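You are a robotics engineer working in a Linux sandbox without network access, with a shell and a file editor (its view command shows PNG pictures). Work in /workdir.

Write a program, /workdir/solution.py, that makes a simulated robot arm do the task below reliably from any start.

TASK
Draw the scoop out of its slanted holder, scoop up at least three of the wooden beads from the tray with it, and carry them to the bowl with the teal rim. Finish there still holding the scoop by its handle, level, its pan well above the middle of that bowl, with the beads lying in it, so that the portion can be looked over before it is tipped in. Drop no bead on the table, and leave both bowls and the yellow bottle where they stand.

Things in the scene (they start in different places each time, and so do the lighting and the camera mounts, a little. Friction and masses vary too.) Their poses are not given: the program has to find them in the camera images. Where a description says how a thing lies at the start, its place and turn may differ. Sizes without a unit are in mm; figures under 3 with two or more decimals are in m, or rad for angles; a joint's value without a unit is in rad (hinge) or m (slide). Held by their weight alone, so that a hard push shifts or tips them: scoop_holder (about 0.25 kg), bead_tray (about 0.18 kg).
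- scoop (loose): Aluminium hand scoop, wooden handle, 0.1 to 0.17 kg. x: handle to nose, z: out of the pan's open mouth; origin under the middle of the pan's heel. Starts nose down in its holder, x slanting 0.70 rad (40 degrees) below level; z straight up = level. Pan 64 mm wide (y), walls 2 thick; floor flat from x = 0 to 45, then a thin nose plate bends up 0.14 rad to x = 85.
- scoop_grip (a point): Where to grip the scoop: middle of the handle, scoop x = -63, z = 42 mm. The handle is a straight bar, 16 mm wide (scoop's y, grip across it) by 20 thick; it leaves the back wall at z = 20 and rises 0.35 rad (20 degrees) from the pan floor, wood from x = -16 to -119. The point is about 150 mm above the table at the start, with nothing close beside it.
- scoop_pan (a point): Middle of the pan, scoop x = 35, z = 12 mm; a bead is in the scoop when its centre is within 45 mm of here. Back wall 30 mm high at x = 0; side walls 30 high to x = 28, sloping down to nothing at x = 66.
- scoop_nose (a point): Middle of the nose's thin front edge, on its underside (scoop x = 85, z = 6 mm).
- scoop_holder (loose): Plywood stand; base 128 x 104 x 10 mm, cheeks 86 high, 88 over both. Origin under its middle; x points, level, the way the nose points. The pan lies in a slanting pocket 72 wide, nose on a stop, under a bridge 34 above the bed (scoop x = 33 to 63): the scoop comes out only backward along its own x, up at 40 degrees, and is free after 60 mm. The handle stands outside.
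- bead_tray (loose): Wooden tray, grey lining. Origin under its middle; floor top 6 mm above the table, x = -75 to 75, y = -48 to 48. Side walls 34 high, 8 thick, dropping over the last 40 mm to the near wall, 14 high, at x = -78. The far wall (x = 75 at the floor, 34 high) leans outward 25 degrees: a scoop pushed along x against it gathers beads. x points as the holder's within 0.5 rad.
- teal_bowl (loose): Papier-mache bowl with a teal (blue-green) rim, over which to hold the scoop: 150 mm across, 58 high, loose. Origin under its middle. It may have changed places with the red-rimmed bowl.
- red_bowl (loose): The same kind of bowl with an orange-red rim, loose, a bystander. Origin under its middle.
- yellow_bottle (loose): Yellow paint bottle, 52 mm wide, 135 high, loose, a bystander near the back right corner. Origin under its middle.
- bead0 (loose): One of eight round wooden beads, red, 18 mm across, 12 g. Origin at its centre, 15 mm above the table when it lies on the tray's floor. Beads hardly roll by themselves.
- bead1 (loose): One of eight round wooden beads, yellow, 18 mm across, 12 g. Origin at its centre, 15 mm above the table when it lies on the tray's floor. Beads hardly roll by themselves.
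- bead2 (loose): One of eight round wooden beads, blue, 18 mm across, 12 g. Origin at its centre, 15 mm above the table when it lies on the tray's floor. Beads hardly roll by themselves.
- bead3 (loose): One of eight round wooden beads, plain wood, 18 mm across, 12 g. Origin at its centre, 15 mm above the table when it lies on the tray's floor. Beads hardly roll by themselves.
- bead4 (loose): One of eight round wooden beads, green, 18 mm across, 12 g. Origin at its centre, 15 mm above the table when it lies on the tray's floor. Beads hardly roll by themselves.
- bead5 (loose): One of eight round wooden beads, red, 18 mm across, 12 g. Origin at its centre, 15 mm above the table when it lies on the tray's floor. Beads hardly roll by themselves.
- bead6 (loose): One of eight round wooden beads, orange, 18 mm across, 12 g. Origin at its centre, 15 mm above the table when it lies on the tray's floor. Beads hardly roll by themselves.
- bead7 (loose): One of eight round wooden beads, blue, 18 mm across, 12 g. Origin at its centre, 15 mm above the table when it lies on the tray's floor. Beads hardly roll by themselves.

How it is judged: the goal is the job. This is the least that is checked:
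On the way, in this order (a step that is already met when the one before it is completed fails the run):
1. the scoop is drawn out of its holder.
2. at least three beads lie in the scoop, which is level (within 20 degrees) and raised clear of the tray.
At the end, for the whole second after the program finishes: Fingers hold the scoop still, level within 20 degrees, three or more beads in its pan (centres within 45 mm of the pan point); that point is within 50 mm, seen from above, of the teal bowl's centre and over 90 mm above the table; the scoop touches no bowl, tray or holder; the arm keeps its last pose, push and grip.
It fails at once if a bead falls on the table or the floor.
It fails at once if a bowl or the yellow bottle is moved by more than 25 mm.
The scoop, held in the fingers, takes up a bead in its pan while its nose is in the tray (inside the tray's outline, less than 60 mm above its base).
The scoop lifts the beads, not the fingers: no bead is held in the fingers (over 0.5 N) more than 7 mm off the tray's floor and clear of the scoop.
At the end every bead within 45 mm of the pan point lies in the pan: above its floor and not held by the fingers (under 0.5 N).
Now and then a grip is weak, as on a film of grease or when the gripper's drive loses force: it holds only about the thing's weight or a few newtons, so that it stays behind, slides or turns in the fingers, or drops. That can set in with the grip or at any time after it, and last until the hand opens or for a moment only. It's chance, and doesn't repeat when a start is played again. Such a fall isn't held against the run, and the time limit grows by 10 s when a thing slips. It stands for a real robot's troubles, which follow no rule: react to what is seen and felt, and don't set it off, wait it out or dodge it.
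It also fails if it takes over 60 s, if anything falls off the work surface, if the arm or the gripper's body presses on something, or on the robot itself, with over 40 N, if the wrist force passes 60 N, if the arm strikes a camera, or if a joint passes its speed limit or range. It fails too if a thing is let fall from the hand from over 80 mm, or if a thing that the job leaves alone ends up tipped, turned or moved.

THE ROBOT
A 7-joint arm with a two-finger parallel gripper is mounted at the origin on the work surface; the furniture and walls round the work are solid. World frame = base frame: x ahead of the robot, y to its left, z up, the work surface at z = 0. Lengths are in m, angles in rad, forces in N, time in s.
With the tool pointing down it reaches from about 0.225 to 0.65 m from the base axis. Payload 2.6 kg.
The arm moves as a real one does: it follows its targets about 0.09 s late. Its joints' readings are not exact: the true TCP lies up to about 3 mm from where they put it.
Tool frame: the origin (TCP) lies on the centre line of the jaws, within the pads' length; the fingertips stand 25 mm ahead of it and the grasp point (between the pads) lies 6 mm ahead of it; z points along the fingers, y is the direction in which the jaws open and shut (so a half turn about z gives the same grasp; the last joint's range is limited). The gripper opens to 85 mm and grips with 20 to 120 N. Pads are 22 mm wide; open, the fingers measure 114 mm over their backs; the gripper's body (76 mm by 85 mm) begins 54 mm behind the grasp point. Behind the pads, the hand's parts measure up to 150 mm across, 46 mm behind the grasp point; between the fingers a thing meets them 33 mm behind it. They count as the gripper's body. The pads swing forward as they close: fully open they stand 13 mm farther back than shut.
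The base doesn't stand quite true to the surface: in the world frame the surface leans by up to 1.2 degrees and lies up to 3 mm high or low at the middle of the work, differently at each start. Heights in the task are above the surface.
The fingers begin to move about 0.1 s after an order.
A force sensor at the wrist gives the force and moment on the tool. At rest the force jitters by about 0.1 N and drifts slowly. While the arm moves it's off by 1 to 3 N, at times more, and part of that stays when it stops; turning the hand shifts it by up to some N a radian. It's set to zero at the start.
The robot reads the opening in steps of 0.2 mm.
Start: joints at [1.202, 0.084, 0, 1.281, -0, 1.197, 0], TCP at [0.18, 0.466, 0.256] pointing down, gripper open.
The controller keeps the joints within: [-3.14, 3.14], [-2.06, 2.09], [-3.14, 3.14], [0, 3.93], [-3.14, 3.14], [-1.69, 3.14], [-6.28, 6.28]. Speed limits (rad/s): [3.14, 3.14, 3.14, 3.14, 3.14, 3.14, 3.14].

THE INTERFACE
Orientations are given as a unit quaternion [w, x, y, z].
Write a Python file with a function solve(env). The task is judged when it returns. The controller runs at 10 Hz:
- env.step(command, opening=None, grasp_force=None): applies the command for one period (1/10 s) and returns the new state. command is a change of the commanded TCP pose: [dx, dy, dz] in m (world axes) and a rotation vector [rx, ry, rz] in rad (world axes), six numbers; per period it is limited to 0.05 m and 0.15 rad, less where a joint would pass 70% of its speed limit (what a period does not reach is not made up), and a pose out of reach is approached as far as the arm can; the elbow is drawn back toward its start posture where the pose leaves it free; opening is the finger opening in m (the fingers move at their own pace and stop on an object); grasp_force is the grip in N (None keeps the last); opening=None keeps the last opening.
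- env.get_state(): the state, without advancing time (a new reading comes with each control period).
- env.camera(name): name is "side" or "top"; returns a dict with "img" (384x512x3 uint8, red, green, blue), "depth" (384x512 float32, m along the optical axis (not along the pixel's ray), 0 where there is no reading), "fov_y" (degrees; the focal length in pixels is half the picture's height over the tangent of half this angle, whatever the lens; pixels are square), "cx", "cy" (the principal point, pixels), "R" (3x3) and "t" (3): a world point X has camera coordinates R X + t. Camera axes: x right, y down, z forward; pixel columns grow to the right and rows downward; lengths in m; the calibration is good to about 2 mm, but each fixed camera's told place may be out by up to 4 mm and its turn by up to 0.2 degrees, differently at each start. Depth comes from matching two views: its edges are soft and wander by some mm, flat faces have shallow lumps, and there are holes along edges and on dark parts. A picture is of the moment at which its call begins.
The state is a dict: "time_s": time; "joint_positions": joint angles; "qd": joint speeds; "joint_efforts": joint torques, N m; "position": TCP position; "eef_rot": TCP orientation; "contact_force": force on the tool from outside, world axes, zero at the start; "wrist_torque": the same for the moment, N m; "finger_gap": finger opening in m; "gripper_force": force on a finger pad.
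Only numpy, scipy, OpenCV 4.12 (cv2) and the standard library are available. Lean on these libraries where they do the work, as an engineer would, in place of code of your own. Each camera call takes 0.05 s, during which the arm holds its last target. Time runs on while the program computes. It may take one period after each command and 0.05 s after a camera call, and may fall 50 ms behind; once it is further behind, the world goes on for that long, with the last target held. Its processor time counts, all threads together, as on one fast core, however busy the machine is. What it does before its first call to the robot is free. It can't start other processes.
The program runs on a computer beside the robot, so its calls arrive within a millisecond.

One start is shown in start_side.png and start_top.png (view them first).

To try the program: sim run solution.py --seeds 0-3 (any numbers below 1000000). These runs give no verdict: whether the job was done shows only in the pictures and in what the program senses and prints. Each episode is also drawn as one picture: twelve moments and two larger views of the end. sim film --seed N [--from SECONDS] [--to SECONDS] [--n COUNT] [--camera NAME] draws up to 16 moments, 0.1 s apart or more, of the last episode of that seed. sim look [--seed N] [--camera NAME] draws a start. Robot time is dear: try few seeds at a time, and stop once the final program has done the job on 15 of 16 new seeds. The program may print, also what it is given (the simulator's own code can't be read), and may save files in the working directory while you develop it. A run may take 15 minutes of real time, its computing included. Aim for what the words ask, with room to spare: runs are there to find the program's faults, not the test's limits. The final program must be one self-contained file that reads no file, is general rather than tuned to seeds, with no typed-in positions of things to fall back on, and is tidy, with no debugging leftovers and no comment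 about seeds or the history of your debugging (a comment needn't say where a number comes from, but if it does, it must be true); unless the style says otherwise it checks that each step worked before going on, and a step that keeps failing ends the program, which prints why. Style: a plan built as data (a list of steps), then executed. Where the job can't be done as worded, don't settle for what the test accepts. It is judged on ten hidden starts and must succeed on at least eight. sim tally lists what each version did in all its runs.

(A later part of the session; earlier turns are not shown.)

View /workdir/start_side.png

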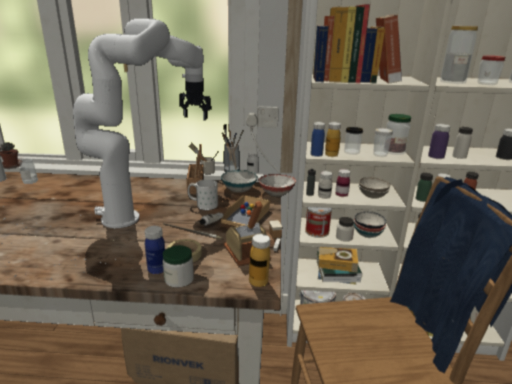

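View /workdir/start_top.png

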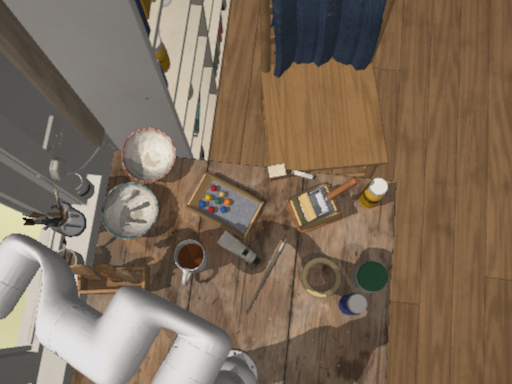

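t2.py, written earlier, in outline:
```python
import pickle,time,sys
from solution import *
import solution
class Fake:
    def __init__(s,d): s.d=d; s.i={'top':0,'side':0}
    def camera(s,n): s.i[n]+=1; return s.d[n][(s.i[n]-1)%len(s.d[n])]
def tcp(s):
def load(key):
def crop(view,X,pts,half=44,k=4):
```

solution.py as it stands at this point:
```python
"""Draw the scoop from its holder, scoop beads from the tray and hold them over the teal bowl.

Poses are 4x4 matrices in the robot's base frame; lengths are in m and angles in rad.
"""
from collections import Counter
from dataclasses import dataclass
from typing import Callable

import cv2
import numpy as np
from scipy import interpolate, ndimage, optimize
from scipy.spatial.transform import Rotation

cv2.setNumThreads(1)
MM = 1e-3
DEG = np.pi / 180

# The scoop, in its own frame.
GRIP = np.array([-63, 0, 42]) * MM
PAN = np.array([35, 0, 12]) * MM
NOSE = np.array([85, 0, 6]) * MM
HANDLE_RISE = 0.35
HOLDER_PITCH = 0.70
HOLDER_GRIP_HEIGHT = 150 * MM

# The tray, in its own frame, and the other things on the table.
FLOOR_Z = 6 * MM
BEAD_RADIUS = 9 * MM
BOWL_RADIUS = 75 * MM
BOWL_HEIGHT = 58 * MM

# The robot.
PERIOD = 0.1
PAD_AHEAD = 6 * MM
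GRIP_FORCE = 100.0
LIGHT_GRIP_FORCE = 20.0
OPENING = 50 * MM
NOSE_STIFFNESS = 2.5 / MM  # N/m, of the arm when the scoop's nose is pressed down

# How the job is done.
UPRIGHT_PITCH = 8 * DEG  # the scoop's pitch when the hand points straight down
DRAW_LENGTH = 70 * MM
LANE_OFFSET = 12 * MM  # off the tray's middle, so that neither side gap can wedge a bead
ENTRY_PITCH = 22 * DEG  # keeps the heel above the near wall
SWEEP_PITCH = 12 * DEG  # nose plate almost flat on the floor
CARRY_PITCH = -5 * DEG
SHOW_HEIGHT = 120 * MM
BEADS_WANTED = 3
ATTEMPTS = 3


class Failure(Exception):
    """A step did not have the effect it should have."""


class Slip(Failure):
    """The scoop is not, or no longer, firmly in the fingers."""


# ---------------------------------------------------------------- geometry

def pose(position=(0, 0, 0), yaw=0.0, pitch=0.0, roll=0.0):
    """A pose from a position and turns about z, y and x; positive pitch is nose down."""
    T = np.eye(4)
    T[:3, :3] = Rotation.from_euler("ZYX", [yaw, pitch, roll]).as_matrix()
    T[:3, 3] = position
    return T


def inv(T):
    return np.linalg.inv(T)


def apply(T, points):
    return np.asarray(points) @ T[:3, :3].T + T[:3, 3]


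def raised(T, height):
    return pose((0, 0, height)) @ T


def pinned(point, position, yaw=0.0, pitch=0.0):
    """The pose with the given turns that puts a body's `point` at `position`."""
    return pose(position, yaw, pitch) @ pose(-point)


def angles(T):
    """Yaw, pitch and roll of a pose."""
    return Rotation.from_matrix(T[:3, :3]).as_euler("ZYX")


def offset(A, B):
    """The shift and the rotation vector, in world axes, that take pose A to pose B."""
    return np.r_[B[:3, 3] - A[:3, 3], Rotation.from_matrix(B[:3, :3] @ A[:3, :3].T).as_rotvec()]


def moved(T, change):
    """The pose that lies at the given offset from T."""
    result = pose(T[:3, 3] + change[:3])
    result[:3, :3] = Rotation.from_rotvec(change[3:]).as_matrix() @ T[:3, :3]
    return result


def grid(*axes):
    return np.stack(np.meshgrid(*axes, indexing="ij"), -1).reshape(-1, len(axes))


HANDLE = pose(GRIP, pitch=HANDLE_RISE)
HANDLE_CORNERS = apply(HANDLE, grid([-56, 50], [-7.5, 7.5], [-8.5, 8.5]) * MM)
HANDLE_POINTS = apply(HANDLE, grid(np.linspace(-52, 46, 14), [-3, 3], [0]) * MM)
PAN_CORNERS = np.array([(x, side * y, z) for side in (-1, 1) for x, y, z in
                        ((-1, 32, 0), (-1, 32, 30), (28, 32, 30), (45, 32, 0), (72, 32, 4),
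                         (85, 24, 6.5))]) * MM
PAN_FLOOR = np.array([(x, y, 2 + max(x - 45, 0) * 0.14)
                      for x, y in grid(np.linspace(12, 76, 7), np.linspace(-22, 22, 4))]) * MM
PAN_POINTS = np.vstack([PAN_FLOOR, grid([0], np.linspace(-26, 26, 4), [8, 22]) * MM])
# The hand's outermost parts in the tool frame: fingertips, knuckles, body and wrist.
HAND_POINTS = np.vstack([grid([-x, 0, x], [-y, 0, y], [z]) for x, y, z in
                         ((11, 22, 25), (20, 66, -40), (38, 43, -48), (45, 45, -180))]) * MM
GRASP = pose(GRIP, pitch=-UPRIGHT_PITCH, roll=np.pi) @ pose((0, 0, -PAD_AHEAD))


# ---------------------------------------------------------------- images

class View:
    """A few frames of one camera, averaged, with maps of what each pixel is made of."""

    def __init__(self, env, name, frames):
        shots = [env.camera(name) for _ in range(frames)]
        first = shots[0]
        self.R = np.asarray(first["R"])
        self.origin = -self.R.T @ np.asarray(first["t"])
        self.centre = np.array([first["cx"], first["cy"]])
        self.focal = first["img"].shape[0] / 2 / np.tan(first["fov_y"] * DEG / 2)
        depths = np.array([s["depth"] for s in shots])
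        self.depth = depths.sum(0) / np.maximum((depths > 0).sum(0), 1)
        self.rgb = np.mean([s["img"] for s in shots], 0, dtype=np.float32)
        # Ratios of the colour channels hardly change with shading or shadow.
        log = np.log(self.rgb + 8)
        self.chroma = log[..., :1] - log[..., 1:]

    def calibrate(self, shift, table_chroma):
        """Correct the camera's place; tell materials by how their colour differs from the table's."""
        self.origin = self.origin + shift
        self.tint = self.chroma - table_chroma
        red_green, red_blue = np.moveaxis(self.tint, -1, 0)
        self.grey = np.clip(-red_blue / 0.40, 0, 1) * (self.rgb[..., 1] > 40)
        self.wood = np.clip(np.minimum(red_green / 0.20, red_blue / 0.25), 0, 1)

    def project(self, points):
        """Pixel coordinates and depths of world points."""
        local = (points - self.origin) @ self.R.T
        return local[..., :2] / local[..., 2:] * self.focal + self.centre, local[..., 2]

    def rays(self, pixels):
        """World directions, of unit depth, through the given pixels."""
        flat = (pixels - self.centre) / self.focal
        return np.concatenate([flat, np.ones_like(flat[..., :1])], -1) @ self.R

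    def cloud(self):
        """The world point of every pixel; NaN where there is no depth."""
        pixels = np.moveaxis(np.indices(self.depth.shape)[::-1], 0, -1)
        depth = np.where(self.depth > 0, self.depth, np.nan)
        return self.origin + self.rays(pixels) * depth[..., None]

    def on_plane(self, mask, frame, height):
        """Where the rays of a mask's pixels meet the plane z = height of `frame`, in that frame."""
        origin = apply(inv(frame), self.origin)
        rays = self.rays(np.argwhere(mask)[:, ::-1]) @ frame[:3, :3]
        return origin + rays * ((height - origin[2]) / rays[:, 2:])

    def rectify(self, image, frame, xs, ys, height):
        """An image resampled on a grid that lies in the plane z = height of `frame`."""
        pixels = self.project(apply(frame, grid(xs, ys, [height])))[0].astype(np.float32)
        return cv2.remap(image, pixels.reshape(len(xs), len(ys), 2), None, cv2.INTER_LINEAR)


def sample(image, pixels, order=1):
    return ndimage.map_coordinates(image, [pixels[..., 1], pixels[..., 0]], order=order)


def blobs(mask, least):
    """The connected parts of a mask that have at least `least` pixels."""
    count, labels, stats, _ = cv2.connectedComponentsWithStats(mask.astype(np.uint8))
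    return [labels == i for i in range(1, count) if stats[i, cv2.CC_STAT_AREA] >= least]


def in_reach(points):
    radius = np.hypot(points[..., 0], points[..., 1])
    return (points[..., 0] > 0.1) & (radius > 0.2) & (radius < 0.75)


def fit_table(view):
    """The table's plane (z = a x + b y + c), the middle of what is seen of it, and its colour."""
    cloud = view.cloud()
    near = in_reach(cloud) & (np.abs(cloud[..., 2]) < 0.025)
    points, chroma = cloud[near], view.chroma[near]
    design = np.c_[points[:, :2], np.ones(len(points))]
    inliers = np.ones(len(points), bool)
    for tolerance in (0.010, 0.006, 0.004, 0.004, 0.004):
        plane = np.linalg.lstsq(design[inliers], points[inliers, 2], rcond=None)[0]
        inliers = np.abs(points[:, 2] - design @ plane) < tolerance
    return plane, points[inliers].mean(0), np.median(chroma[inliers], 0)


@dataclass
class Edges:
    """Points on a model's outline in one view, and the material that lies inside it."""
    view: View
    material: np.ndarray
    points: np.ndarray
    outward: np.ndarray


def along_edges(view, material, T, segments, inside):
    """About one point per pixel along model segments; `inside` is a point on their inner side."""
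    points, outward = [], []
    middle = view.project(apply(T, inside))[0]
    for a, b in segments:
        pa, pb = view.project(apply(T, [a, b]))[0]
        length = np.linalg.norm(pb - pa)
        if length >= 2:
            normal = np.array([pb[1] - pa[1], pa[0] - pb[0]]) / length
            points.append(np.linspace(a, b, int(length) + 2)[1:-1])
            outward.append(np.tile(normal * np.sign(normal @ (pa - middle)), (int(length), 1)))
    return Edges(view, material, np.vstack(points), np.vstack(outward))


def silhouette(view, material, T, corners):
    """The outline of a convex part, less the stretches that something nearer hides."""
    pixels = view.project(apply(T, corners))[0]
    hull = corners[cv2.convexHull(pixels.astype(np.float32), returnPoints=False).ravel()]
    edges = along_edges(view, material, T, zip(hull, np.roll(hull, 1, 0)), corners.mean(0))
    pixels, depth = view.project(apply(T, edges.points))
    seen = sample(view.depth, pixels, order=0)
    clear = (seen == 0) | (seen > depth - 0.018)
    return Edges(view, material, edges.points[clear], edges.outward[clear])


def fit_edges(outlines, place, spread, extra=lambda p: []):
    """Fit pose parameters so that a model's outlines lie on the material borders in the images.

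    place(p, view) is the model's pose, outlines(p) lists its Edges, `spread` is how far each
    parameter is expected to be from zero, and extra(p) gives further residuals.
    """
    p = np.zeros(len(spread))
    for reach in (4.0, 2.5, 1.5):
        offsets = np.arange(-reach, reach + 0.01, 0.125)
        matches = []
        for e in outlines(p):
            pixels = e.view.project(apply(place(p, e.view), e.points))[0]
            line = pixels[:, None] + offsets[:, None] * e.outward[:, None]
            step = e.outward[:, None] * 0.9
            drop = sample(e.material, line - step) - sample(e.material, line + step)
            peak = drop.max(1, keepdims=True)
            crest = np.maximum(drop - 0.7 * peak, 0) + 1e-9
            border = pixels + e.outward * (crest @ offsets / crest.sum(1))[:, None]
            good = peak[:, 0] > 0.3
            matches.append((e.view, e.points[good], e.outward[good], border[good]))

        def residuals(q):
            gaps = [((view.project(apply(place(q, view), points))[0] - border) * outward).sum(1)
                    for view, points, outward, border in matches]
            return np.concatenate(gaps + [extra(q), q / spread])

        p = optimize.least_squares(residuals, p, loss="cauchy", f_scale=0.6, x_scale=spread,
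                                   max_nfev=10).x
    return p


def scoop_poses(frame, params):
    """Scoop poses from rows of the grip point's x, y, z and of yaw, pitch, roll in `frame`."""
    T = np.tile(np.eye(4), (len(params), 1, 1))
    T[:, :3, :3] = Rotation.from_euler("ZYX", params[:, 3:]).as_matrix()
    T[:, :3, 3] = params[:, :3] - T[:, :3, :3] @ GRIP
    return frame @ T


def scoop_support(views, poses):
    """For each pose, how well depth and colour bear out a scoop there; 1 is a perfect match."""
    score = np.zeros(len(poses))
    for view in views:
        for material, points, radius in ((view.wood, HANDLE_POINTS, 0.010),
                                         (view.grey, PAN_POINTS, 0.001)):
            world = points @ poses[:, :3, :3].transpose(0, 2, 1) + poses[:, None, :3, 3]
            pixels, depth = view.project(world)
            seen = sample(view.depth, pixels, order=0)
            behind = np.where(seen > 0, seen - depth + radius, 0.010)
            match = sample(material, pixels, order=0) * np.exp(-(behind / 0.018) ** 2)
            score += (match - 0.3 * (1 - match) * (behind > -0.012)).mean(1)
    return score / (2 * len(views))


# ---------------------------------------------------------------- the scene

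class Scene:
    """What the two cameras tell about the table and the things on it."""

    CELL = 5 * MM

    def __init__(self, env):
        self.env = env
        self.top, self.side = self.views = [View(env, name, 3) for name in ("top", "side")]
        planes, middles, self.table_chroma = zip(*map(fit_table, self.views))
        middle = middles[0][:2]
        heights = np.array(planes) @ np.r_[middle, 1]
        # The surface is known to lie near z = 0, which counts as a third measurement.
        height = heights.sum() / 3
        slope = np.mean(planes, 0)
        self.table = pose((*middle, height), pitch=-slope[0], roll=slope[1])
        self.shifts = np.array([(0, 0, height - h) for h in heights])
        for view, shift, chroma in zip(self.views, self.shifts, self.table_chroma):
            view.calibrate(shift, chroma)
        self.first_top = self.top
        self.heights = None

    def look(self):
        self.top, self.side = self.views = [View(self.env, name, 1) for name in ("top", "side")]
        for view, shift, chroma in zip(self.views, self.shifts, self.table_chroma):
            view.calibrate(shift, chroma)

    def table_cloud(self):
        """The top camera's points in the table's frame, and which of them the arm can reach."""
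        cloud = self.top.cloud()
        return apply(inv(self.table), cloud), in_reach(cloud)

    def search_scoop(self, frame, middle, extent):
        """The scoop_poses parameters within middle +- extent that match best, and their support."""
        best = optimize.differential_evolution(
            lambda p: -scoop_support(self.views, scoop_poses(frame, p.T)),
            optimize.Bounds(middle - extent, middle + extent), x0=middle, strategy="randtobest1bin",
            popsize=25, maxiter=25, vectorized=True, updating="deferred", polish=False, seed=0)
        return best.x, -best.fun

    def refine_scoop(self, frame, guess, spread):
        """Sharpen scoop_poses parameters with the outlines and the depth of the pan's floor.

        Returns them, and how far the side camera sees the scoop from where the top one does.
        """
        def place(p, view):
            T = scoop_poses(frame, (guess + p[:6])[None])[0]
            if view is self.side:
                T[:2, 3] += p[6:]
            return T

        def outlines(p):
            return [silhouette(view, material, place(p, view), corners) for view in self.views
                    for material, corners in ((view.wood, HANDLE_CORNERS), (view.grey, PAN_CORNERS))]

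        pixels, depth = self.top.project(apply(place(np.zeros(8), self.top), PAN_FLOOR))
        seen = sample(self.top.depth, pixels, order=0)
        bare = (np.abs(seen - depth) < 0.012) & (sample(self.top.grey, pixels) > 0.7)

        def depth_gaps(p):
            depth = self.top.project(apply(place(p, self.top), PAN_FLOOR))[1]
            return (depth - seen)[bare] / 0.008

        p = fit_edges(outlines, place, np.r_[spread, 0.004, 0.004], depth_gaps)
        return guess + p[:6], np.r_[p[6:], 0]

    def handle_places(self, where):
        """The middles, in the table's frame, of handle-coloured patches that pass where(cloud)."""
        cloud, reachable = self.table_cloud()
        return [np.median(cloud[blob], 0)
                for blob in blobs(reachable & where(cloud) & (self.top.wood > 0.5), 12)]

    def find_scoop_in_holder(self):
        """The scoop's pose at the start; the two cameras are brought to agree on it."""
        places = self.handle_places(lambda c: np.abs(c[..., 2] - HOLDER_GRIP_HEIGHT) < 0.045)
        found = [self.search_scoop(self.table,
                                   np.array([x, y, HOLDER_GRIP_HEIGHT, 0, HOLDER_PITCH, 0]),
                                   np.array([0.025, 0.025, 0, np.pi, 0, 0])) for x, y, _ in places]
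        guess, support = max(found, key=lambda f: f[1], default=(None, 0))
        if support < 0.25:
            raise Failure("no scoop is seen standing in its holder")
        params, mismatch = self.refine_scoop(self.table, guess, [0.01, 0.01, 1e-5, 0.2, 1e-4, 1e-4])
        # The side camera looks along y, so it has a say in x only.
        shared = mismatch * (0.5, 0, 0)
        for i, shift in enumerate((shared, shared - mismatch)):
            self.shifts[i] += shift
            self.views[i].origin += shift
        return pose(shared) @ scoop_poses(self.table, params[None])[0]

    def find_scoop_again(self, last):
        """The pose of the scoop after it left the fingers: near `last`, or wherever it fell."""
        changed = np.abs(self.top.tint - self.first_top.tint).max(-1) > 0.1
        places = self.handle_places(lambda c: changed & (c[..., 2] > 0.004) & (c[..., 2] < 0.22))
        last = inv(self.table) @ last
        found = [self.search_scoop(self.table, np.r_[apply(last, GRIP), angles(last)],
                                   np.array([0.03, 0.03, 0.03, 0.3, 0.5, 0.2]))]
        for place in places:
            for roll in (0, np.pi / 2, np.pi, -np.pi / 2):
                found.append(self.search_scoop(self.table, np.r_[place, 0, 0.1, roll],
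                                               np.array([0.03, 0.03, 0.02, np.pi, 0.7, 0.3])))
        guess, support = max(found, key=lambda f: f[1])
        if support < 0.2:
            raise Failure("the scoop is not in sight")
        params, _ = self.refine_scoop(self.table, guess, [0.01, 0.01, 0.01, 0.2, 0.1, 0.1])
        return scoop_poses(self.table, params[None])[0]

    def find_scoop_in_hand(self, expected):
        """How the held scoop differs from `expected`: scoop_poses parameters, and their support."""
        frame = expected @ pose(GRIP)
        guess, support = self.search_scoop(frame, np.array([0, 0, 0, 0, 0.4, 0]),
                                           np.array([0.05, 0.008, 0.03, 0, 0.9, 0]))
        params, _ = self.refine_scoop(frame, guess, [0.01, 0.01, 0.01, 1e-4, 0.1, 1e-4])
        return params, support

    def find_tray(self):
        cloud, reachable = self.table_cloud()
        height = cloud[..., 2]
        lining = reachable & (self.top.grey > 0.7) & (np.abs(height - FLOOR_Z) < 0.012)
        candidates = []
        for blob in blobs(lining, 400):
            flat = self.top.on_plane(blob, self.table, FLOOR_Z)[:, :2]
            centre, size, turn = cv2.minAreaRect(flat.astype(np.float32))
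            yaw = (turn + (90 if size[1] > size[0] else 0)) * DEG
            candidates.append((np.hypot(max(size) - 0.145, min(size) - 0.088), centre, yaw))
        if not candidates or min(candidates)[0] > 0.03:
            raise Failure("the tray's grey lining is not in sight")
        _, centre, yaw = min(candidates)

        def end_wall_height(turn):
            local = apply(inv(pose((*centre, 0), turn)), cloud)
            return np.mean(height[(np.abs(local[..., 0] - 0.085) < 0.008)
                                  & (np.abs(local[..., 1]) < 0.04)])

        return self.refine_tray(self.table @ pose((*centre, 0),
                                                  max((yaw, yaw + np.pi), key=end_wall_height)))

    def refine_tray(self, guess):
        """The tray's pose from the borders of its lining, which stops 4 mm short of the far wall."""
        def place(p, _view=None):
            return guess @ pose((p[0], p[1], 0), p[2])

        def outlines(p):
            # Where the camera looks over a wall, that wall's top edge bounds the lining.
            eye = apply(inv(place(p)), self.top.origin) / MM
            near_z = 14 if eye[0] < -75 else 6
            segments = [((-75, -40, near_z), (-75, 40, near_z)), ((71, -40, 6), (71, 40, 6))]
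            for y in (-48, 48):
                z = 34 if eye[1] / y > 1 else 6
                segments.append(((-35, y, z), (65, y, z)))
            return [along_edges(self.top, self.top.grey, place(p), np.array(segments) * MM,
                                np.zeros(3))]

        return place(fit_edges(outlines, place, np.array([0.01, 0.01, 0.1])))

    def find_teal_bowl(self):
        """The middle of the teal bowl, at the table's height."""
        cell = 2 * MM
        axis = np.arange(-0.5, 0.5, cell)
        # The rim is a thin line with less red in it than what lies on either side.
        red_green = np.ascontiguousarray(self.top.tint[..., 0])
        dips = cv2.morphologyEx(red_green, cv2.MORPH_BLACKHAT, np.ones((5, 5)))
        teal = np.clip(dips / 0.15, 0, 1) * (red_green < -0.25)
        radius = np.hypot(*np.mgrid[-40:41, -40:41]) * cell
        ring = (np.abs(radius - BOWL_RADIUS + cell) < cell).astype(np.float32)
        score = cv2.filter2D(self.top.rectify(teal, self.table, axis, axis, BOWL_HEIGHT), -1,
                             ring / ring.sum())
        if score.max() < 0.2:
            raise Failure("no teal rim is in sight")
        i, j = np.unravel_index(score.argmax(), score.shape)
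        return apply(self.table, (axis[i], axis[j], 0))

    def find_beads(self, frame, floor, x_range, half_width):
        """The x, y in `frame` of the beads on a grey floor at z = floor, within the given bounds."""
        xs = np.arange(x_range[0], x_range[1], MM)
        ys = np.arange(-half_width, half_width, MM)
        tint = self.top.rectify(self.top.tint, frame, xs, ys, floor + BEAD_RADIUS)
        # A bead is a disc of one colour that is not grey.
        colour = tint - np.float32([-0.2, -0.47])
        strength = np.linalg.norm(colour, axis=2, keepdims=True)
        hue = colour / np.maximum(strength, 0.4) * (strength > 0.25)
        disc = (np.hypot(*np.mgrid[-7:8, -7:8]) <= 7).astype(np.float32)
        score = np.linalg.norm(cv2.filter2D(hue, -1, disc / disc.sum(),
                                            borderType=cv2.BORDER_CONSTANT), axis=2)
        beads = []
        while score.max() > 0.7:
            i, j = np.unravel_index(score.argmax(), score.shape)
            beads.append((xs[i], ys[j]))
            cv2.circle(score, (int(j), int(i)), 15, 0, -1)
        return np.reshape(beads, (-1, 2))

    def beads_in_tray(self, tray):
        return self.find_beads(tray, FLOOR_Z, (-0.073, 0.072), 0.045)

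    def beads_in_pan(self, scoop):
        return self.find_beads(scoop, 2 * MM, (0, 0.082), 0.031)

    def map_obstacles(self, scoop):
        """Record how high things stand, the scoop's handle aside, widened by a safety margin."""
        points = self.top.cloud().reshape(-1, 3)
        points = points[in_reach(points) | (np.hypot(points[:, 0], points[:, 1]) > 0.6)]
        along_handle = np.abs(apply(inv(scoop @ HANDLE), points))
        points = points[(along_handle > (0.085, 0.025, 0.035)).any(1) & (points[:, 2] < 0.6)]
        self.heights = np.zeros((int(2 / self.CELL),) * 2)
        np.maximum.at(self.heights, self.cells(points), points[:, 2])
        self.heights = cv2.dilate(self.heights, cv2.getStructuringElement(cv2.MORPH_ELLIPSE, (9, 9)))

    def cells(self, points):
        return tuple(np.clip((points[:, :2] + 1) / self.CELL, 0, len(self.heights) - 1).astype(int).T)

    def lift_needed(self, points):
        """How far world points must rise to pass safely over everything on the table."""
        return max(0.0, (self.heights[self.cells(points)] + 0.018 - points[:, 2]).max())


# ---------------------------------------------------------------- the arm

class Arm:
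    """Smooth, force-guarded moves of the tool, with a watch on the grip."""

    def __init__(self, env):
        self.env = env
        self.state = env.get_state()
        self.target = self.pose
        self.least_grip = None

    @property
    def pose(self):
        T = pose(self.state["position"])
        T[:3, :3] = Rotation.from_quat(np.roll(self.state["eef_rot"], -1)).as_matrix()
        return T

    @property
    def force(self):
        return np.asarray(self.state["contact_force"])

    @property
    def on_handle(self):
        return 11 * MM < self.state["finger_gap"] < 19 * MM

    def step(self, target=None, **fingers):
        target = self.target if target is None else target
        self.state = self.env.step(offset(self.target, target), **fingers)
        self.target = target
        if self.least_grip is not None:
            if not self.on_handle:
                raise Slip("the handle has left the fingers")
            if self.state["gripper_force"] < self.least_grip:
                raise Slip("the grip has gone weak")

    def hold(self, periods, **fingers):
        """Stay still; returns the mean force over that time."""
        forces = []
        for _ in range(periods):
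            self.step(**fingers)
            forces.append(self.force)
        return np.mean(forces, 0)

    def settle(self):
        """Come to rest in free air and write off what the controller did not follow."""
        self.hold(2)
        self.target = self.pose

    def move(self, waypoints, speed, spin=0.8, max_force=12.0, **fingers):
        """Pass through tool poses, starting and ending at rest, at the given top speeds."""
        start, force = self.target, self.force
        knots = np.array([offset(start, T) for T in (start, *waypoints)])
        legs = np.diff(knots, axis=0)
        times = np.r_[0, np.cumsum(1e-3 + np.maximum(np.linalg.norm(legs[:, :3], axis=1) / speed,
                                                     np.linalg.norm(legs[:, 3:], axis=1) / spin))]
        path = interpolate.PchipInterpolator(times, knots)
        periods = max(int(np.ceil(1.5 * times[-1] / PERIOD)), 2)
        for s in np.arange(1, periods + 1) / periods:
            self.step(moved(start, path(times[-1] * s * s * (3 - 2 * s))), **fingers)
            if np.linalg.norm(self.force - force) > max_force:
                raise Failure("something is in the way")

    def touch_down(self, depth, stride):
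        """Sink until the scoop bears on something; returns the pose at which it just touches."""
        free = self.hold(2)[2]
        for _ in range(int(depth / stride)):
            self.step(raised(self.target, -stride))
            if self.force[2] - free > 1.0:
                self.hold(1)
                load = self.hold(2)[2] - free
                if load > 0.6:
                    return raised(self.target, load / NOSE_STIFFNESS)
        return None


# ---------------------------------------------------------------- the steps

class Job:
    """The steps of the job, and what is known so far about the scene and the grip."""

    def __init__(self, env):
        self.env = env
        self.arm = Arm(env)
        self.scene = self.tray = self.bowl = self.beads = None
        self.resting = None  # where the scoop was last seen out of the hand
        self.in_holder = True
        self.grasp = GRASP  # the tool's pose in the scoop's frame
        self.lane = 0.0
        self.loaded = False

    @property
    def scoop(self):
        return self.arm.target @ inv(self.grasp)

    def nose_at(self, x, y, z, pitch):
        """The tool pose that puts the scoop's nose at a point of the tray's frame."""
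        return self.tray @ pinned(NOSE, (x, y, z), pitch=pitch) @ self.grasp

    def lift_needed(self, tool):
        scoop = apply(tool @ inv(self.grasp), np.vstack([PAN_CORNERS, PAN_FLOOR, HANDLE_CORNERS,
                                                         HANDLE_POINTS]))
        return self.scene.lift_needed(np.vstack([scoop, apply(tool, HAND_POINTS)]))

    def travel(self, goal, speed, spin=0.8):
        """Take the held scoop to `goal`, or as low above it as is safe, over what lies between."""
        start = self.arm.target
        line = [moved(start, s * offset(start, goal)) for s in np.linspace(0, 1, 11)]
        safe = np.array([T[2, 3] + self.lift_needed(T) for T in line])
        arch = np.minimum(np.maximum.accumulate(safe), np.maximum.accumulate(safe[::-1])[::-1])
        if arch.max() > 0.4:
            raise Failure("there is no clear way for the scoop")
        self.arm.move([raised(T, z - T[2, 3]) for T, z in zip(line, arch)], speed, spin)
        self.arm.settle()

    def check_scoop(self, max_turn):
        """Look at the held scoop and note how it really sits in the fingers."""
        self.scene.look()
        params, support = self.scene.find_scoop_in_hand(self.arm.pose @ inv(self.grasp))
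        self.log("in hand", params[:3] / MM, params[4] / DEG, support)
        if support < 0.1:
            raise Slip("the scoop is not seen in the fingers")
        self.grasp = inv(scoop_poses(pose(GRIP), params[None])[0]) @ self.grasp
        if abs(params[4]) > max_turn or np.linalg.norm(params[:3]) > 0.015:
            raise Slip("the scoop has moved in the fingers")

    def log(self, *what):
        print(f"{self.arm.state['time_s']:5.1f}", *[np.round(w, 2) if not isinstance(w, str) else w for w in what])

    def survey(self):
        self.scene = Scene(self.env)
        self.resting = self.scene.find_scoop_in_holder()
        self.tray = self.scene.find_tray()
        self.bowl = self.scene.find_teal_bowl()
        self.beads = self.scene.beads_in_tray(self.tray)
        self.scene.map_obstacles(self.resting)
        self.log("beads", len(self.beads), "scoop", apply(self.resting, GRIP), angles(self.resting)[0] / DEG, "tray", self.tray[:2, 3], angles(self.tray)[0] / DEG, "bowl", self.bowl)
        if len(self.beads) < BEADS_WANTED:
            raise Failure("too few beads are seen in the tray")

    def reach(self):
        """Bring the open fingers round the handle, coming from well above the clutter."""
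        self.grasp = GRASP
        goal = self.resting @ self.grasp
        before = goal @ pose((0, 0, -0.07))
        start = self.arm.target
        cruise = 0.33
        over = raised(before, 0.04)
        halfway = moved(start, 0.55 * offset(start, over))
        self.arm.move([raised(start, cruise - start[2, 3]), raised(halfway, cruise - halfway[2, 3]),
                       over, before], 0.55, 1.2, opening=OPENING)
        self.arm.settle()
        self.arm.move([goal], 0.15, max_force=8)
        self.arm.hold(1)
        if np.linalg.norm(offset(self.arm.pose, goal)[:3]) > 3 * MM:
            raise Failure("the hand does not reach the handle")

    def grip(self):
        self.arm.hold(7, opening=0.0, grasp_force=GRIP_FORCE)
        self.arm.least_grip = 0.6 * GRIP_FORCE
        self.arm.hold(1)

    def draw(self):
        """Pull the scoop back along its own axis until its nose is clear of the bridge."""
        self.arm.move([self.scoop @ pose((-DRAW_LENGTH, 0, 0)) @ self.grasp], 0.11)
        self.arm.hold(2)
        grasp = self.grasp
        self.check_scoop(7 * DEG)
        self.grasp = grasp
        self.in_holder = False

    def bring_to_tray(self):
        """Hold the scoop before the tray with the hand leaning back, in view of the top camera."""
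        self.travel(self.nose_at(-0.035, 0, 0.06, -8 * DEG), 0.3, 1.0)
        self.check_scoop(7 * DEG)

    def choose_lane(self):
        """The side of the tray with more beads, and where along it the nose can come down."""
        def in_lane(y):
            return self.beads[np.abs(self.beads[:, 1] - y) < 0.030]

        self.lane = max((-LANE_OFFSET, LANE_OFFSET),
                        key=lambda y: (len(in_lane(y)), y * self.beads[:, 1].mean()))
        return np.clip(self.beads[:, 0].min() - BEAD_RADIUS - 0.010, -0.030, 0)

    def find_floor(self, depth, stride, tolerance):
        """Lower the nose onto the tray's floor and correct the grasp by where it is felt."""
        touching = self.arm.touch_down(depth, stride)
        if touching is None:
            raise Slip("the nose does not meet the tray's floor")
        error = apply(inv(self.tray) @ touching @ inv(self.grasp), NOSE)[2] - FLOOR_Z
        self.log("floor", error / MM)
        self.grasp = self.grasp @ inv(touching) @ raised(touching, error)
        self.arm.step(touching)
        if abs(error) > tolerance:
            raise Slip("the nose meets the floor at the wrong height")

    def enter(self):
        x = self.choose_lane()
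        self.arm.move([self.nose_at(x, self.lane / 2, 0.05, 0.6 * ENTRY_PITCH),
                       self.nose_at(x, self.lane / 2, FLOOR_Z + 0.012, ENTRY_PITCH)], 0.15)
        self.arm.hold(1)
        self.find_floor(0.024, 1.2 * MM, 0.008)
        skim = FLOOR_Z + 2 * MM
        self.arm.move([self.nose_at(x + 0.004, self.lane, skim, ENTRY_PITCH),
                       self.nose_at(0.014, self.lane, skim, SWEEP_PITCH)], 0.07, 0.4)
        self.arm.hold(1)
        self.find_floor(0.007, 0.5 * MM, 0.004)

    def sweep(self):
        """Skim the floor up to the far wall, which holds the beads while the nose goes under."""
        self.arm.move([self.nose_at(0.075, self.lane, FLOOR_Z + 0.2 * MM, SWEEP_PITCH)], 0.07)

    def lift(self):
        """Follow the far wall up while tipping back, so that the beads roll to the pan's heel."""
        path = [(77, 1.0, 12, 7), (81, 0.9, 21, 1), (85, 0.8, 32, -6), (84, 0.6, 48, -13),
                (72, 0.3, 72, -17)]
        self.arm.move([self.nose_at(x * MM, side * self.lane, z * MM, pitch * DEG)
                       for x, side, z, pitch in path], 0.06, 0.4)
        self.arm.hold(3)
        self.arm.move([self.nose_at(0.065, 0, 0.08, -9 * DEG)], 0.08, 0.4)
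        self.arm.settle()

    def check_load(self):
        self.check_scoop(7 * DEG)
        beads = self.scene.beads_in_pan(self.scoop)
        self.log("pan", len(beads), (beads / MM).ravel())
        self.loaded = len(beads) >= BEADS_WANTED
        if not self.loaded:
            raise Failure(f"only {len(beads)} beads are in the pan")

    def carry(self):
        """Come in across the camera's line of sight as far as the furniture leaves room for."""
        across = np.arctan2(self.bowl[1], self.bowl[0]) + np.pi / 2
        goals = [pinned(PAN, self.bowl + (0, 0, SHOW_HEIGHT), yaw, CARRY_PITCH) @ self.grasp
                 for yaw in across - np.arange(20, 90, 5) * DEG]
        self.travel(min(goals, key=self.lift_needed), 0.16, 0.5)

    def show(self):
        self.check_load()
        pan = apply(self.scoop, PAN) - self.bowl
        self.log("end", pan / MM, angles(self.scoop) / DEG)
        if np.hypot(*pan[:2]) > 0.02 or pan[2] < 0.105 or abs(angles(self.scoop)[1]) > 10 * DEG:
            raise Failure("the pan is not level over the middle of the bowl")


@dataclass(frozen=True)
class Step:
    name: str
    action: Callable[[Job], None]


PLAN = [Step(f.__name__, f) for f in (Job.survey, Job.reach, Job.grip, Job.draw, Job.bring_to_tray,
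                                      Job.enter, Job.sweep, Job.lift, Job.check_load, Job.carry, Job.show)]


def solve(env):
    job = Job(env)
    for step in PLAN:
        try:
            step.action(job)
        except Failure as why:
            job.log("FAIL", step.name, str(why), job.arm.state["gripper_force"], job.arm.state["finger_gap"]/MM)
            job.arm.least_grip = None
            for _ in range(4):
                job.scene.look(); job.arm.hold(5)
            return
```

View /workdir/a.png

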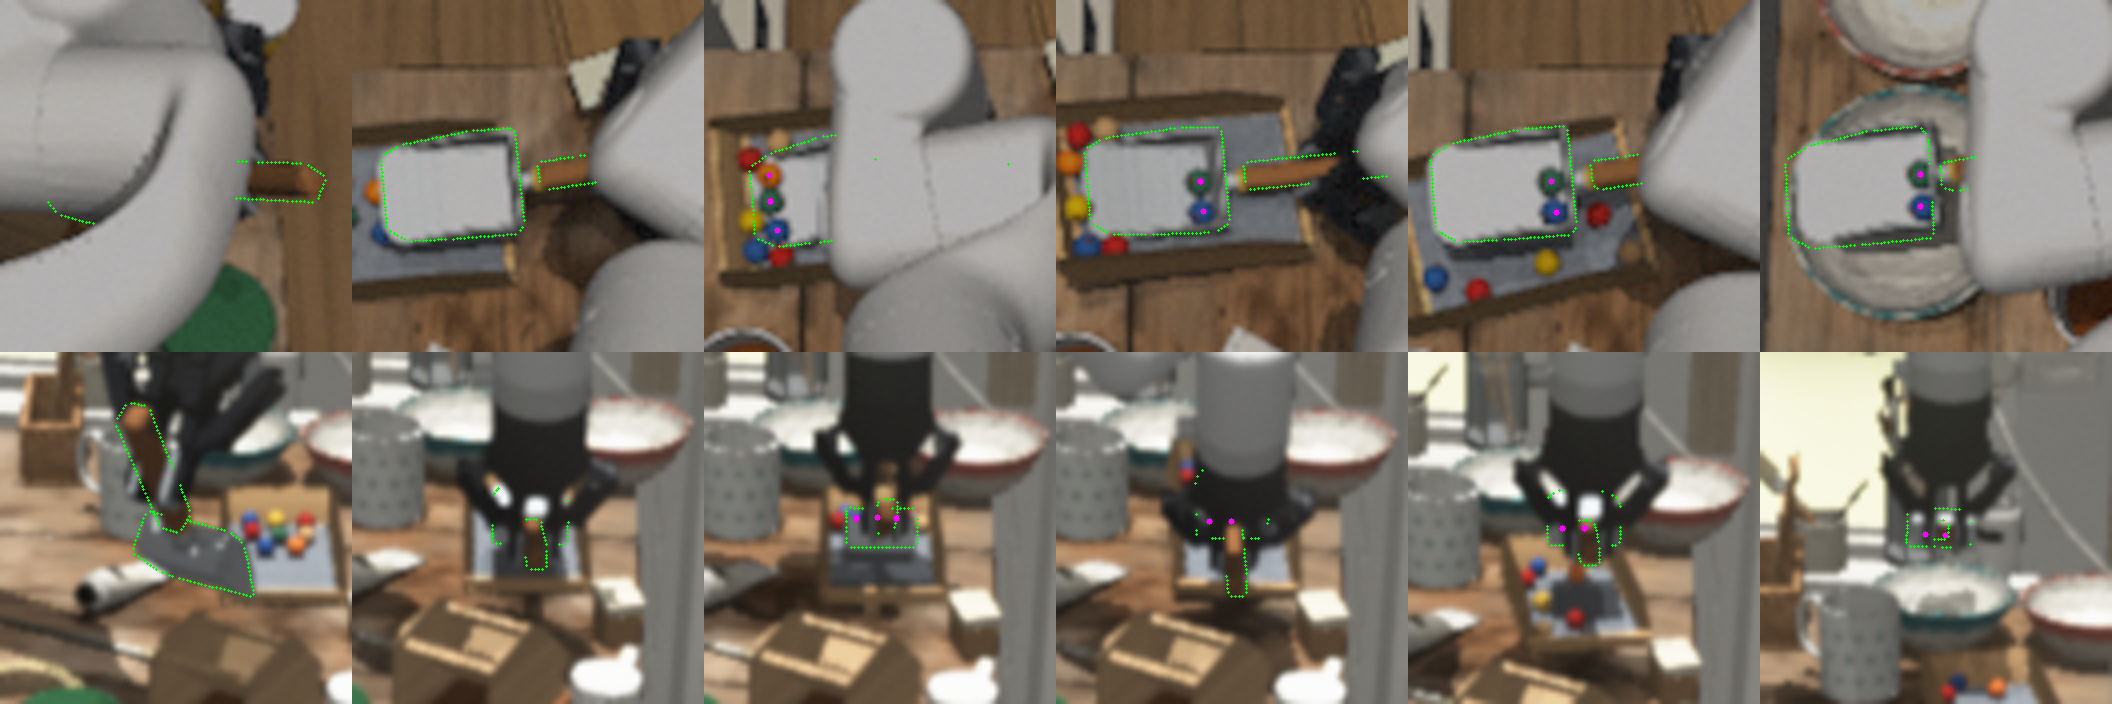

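```bash
cd /workdir; cat > t3.py <<'E'
from t2 import *
ims=[]
for k in range(8):
    s=Scene(Fake(pickle.load(open(f'data/g{k}.pkl','rb'))))
    T=s.find_scoop_in_holder(); L=inv(s.table)@T; g=np.r_[apply(L,GRIP),angles(L)]
    out=[]
    for d in (-8,-4,0,4,8):
        p,m=s.refine_scoop(s.table,g+[0.002*np.sign(d),0,0,d*DEG,0,0],[0.01,0.01,1e-5,0.2,1e-4,1e-4]); out.append(p[3]/DEG)
    p,m=s.refine_scoop(s.table,g,[0.01,0.01,0.01,0.2,.1,1e-4])
    print(k,np.array(out),(p-g)[:3]/MM,(p-g)[3:]/DEG,m/MM)
    im=[]
    for v in s.views:
        pts=[(apply(T,silhouette(v,v.grey,T,c).points),(0,255,0),1) for c in (HANDLE_CORNERS,PAN_CORNERS)]
        im.append(crop(v,apply(T,[-.02,0,.02]),pts,38,6))
    ims.append(np.vstack(im))
cv2.imwrite('a.png',np.hstack(ims[4:]))
E
OMP_NUM_THREADS=1 python3 t3.py
```

View /workdir/a.png

```text
0 [89.942 89.944 89.532 90.01  89.989] [ 0.314 -0.918 -0.995] [ 0.132 -0.615 -0.   ] [-0.32   1.747  0.   ]
1 [118.658 118.633 118.651 118.705 118.711] [ 0.388 -0.619 -0.496] [ 0.014 -0.578 -0.   ] [-0.182  0.629  0.   ]
2 [107.732 107.718 107.753 107.763 107.747] [ 0.317 -0.653 -0.839] [ 0.272 -1.259 -0.   ] [ 0.322 -0.135  0.   ]
3 [76.495 76.917 76.747 76.783 76.767] [ 0.071 -0.492 -0.565] [ 0.214 -0.751  0.   ] [-0.288  0.005  0.   ]
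4 [82.915 82.919 82.982 82.982 82.979] [ 0.116 -0.396 -0.51 ] [ 0.017 -0.367 -0.   ] [-0.288  0.776  0.   ]
5 [102.352 102.351 102.374 102.386 102.392] [ 0.011 -0.714 -0.674] [-0.109 -1.41  -0.   ] [ 0.085 -0.661  0.   ]
6 [90.914 90.918 90.936 90.992 91.066] [-0.034  0.071  0.077] [-0.109  0.126 -0.   ] [-0.096  0.201  0.   ]
7 [65.778 65.733 65.802 65.819 66.001] [0.1   0.113 0.301] [0.026 0.192 0.   ] [ 0.032 -0.129  0.   ]
```

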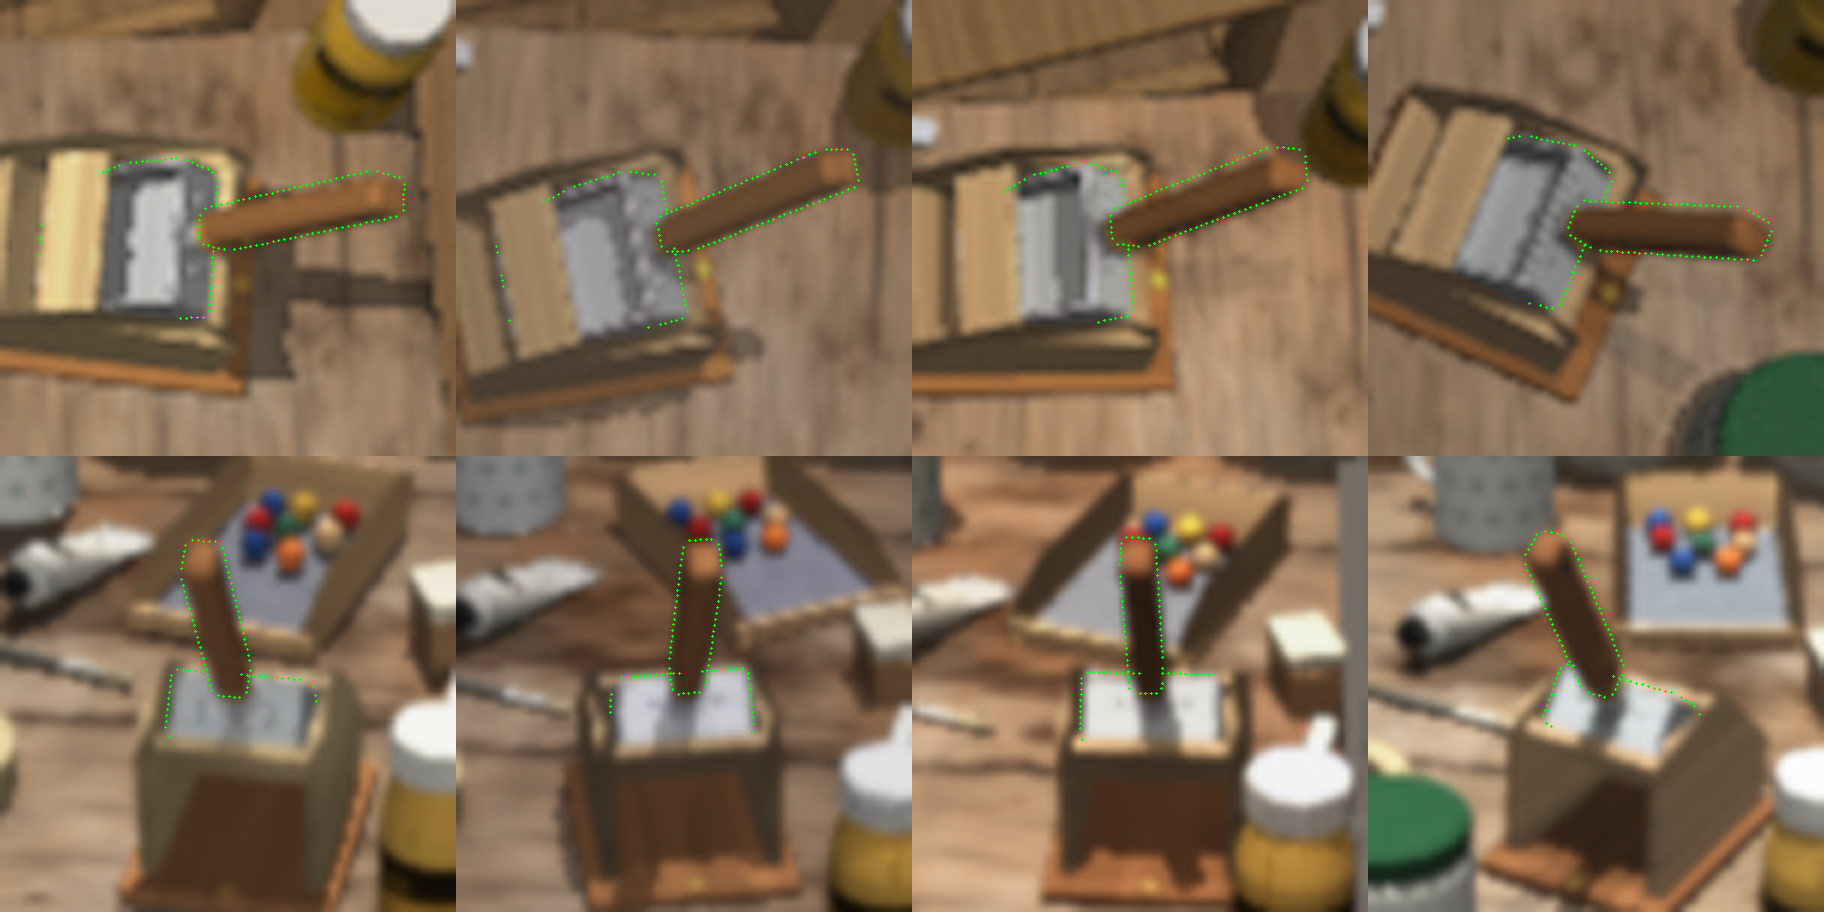

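```bash
cd /workdir; sed -i 's/for reach in (4.0, 2.5, 1.5):/for reach in (4.0, 2.5, 2.0, 1.5):/; s/max_nfev=10/max_nfev=15/' solution.py
cat > run.sh <<'E'
cat solution.py $2 p_dev.py > dev.py; sim run dev.py --seeds $1 | grep -v -e "printed:" -e drawn | cut -c1-220
E
bash run.sh 2,5,6,7
```

```text
seed 2: ran (11.87 s, 0.87 s of it while the program computed)
  peaks (forces smoothed over 0.04 s; joint_speed as a share of its limit): {'wrist_N': 2.61, 'joint_speed': 0.34}
      0.0 beads 8 scoop [ 0.44 -0.29  0.15] 82.76 tray [0.44 0.03] 71.58 bowl [0.37 0.26 0.01]
      7.5 in hand [ 2.25  0.01 -6.69] 0.99 0.34
      8.2 FAIL bring_to_tray the grip has gone weak 41.38 15.33
    log 65356
seed 5: ran (13.59 s, 1.09 s of it while the program computed)
  peaks (forces smoothed over 0.04 s; joint_speed as a share of its limit): {'wrist_N': 3.09, 'joint_speed': 0.36}
      0.0 beads 8 scoop [ 0.46 -0.25  0.15] 91.03 tray [0.44 0.06] 70.82 bowl [0.54 0.29 0.01]
      7.3 in hand [ 1.25  5.58 -1.61] 0.66 0.37
      9.6 in hand [-2.23  3.51 -4.99] 7.29 0.41
      9.6 FAIL bring_to_tray the scoop has moved in the fingers 98.38 14.45
    log 12133
seed 6: ran (26.1 s, 1.3 s of it while the program computed)
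  peaks (forces smoothed over 0.04 s; joint_speed as a share of its limit): {'wrist_N': 4.07, 'joint_speed': 0.39}
      0.0 beads 8 scoop [ 0.45 -0.26  0.15] 102.84 tray [0.46 0.08] 119.66 bowl [0.38 0.3  0.  ]
      7.3 in hand [ 0.24 -1.41 -1.88] 0.66 0.31
      9.6 in hand [-1.37 -0.41 -0.97] -0.37 0.41
     12.6 floor 1.94
     14.8 floor -0.23
     19.6 in hand [ 4.57 -1.28 -2.25] 0.13 0.33
     19.6 pan 4 [  8. -21.  22.   0.   7.  16.   7.  -2.]
     22.2 in hand [ 7.79  4.09 -0.76] -0.31 0.27
     22.2 pan 2 [ 16.  -4.   5. -25.]
     22.2 FAIL show only 2 beads are in the pan 103.34 14.67
    log 70369
seed 7: ran (23.5 s, 1.2 s of it while the program computed)
  peaks (forces smoothed over 0.04 s; joint_speed as a share of its limit): {'wrist_N': 2.98, 'joint_speed': 0.35}
      0.0 beads 8 scoop [ 0.41 -0.25  0.15] 65.77 tray [0.45 0.1 ] 95.28 bowl [0.38 0.3  0.01]
      7.1 in hand [ 0.25  2.57 -1.52] 1.09 0.26
      9.4 in hand [-0.66  0.98 -0.08] 1.44 0.38
     12.5 floor -0.96
     14.7 floor -0.42
     19.5 in hand [ 3.71 -0.82 -2.71] -0.06 0.32
     19.5 pan 5 [ 26.  -2.  26.  17.  19. -19.   9.  -5.   8.  16.]
     21.9 in hand [ 8.22  6.74 -1.06] -1.4 0.21
     21.9 pan 4 [ 18.  -8.  18.  10.  10. -24.   3. -10.]
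     21.9 end [ -9.39   6.13 121.82] [ 1.0869e+02 -6.4100e+00  4.0000e-02]
    log 53789
4 run
```

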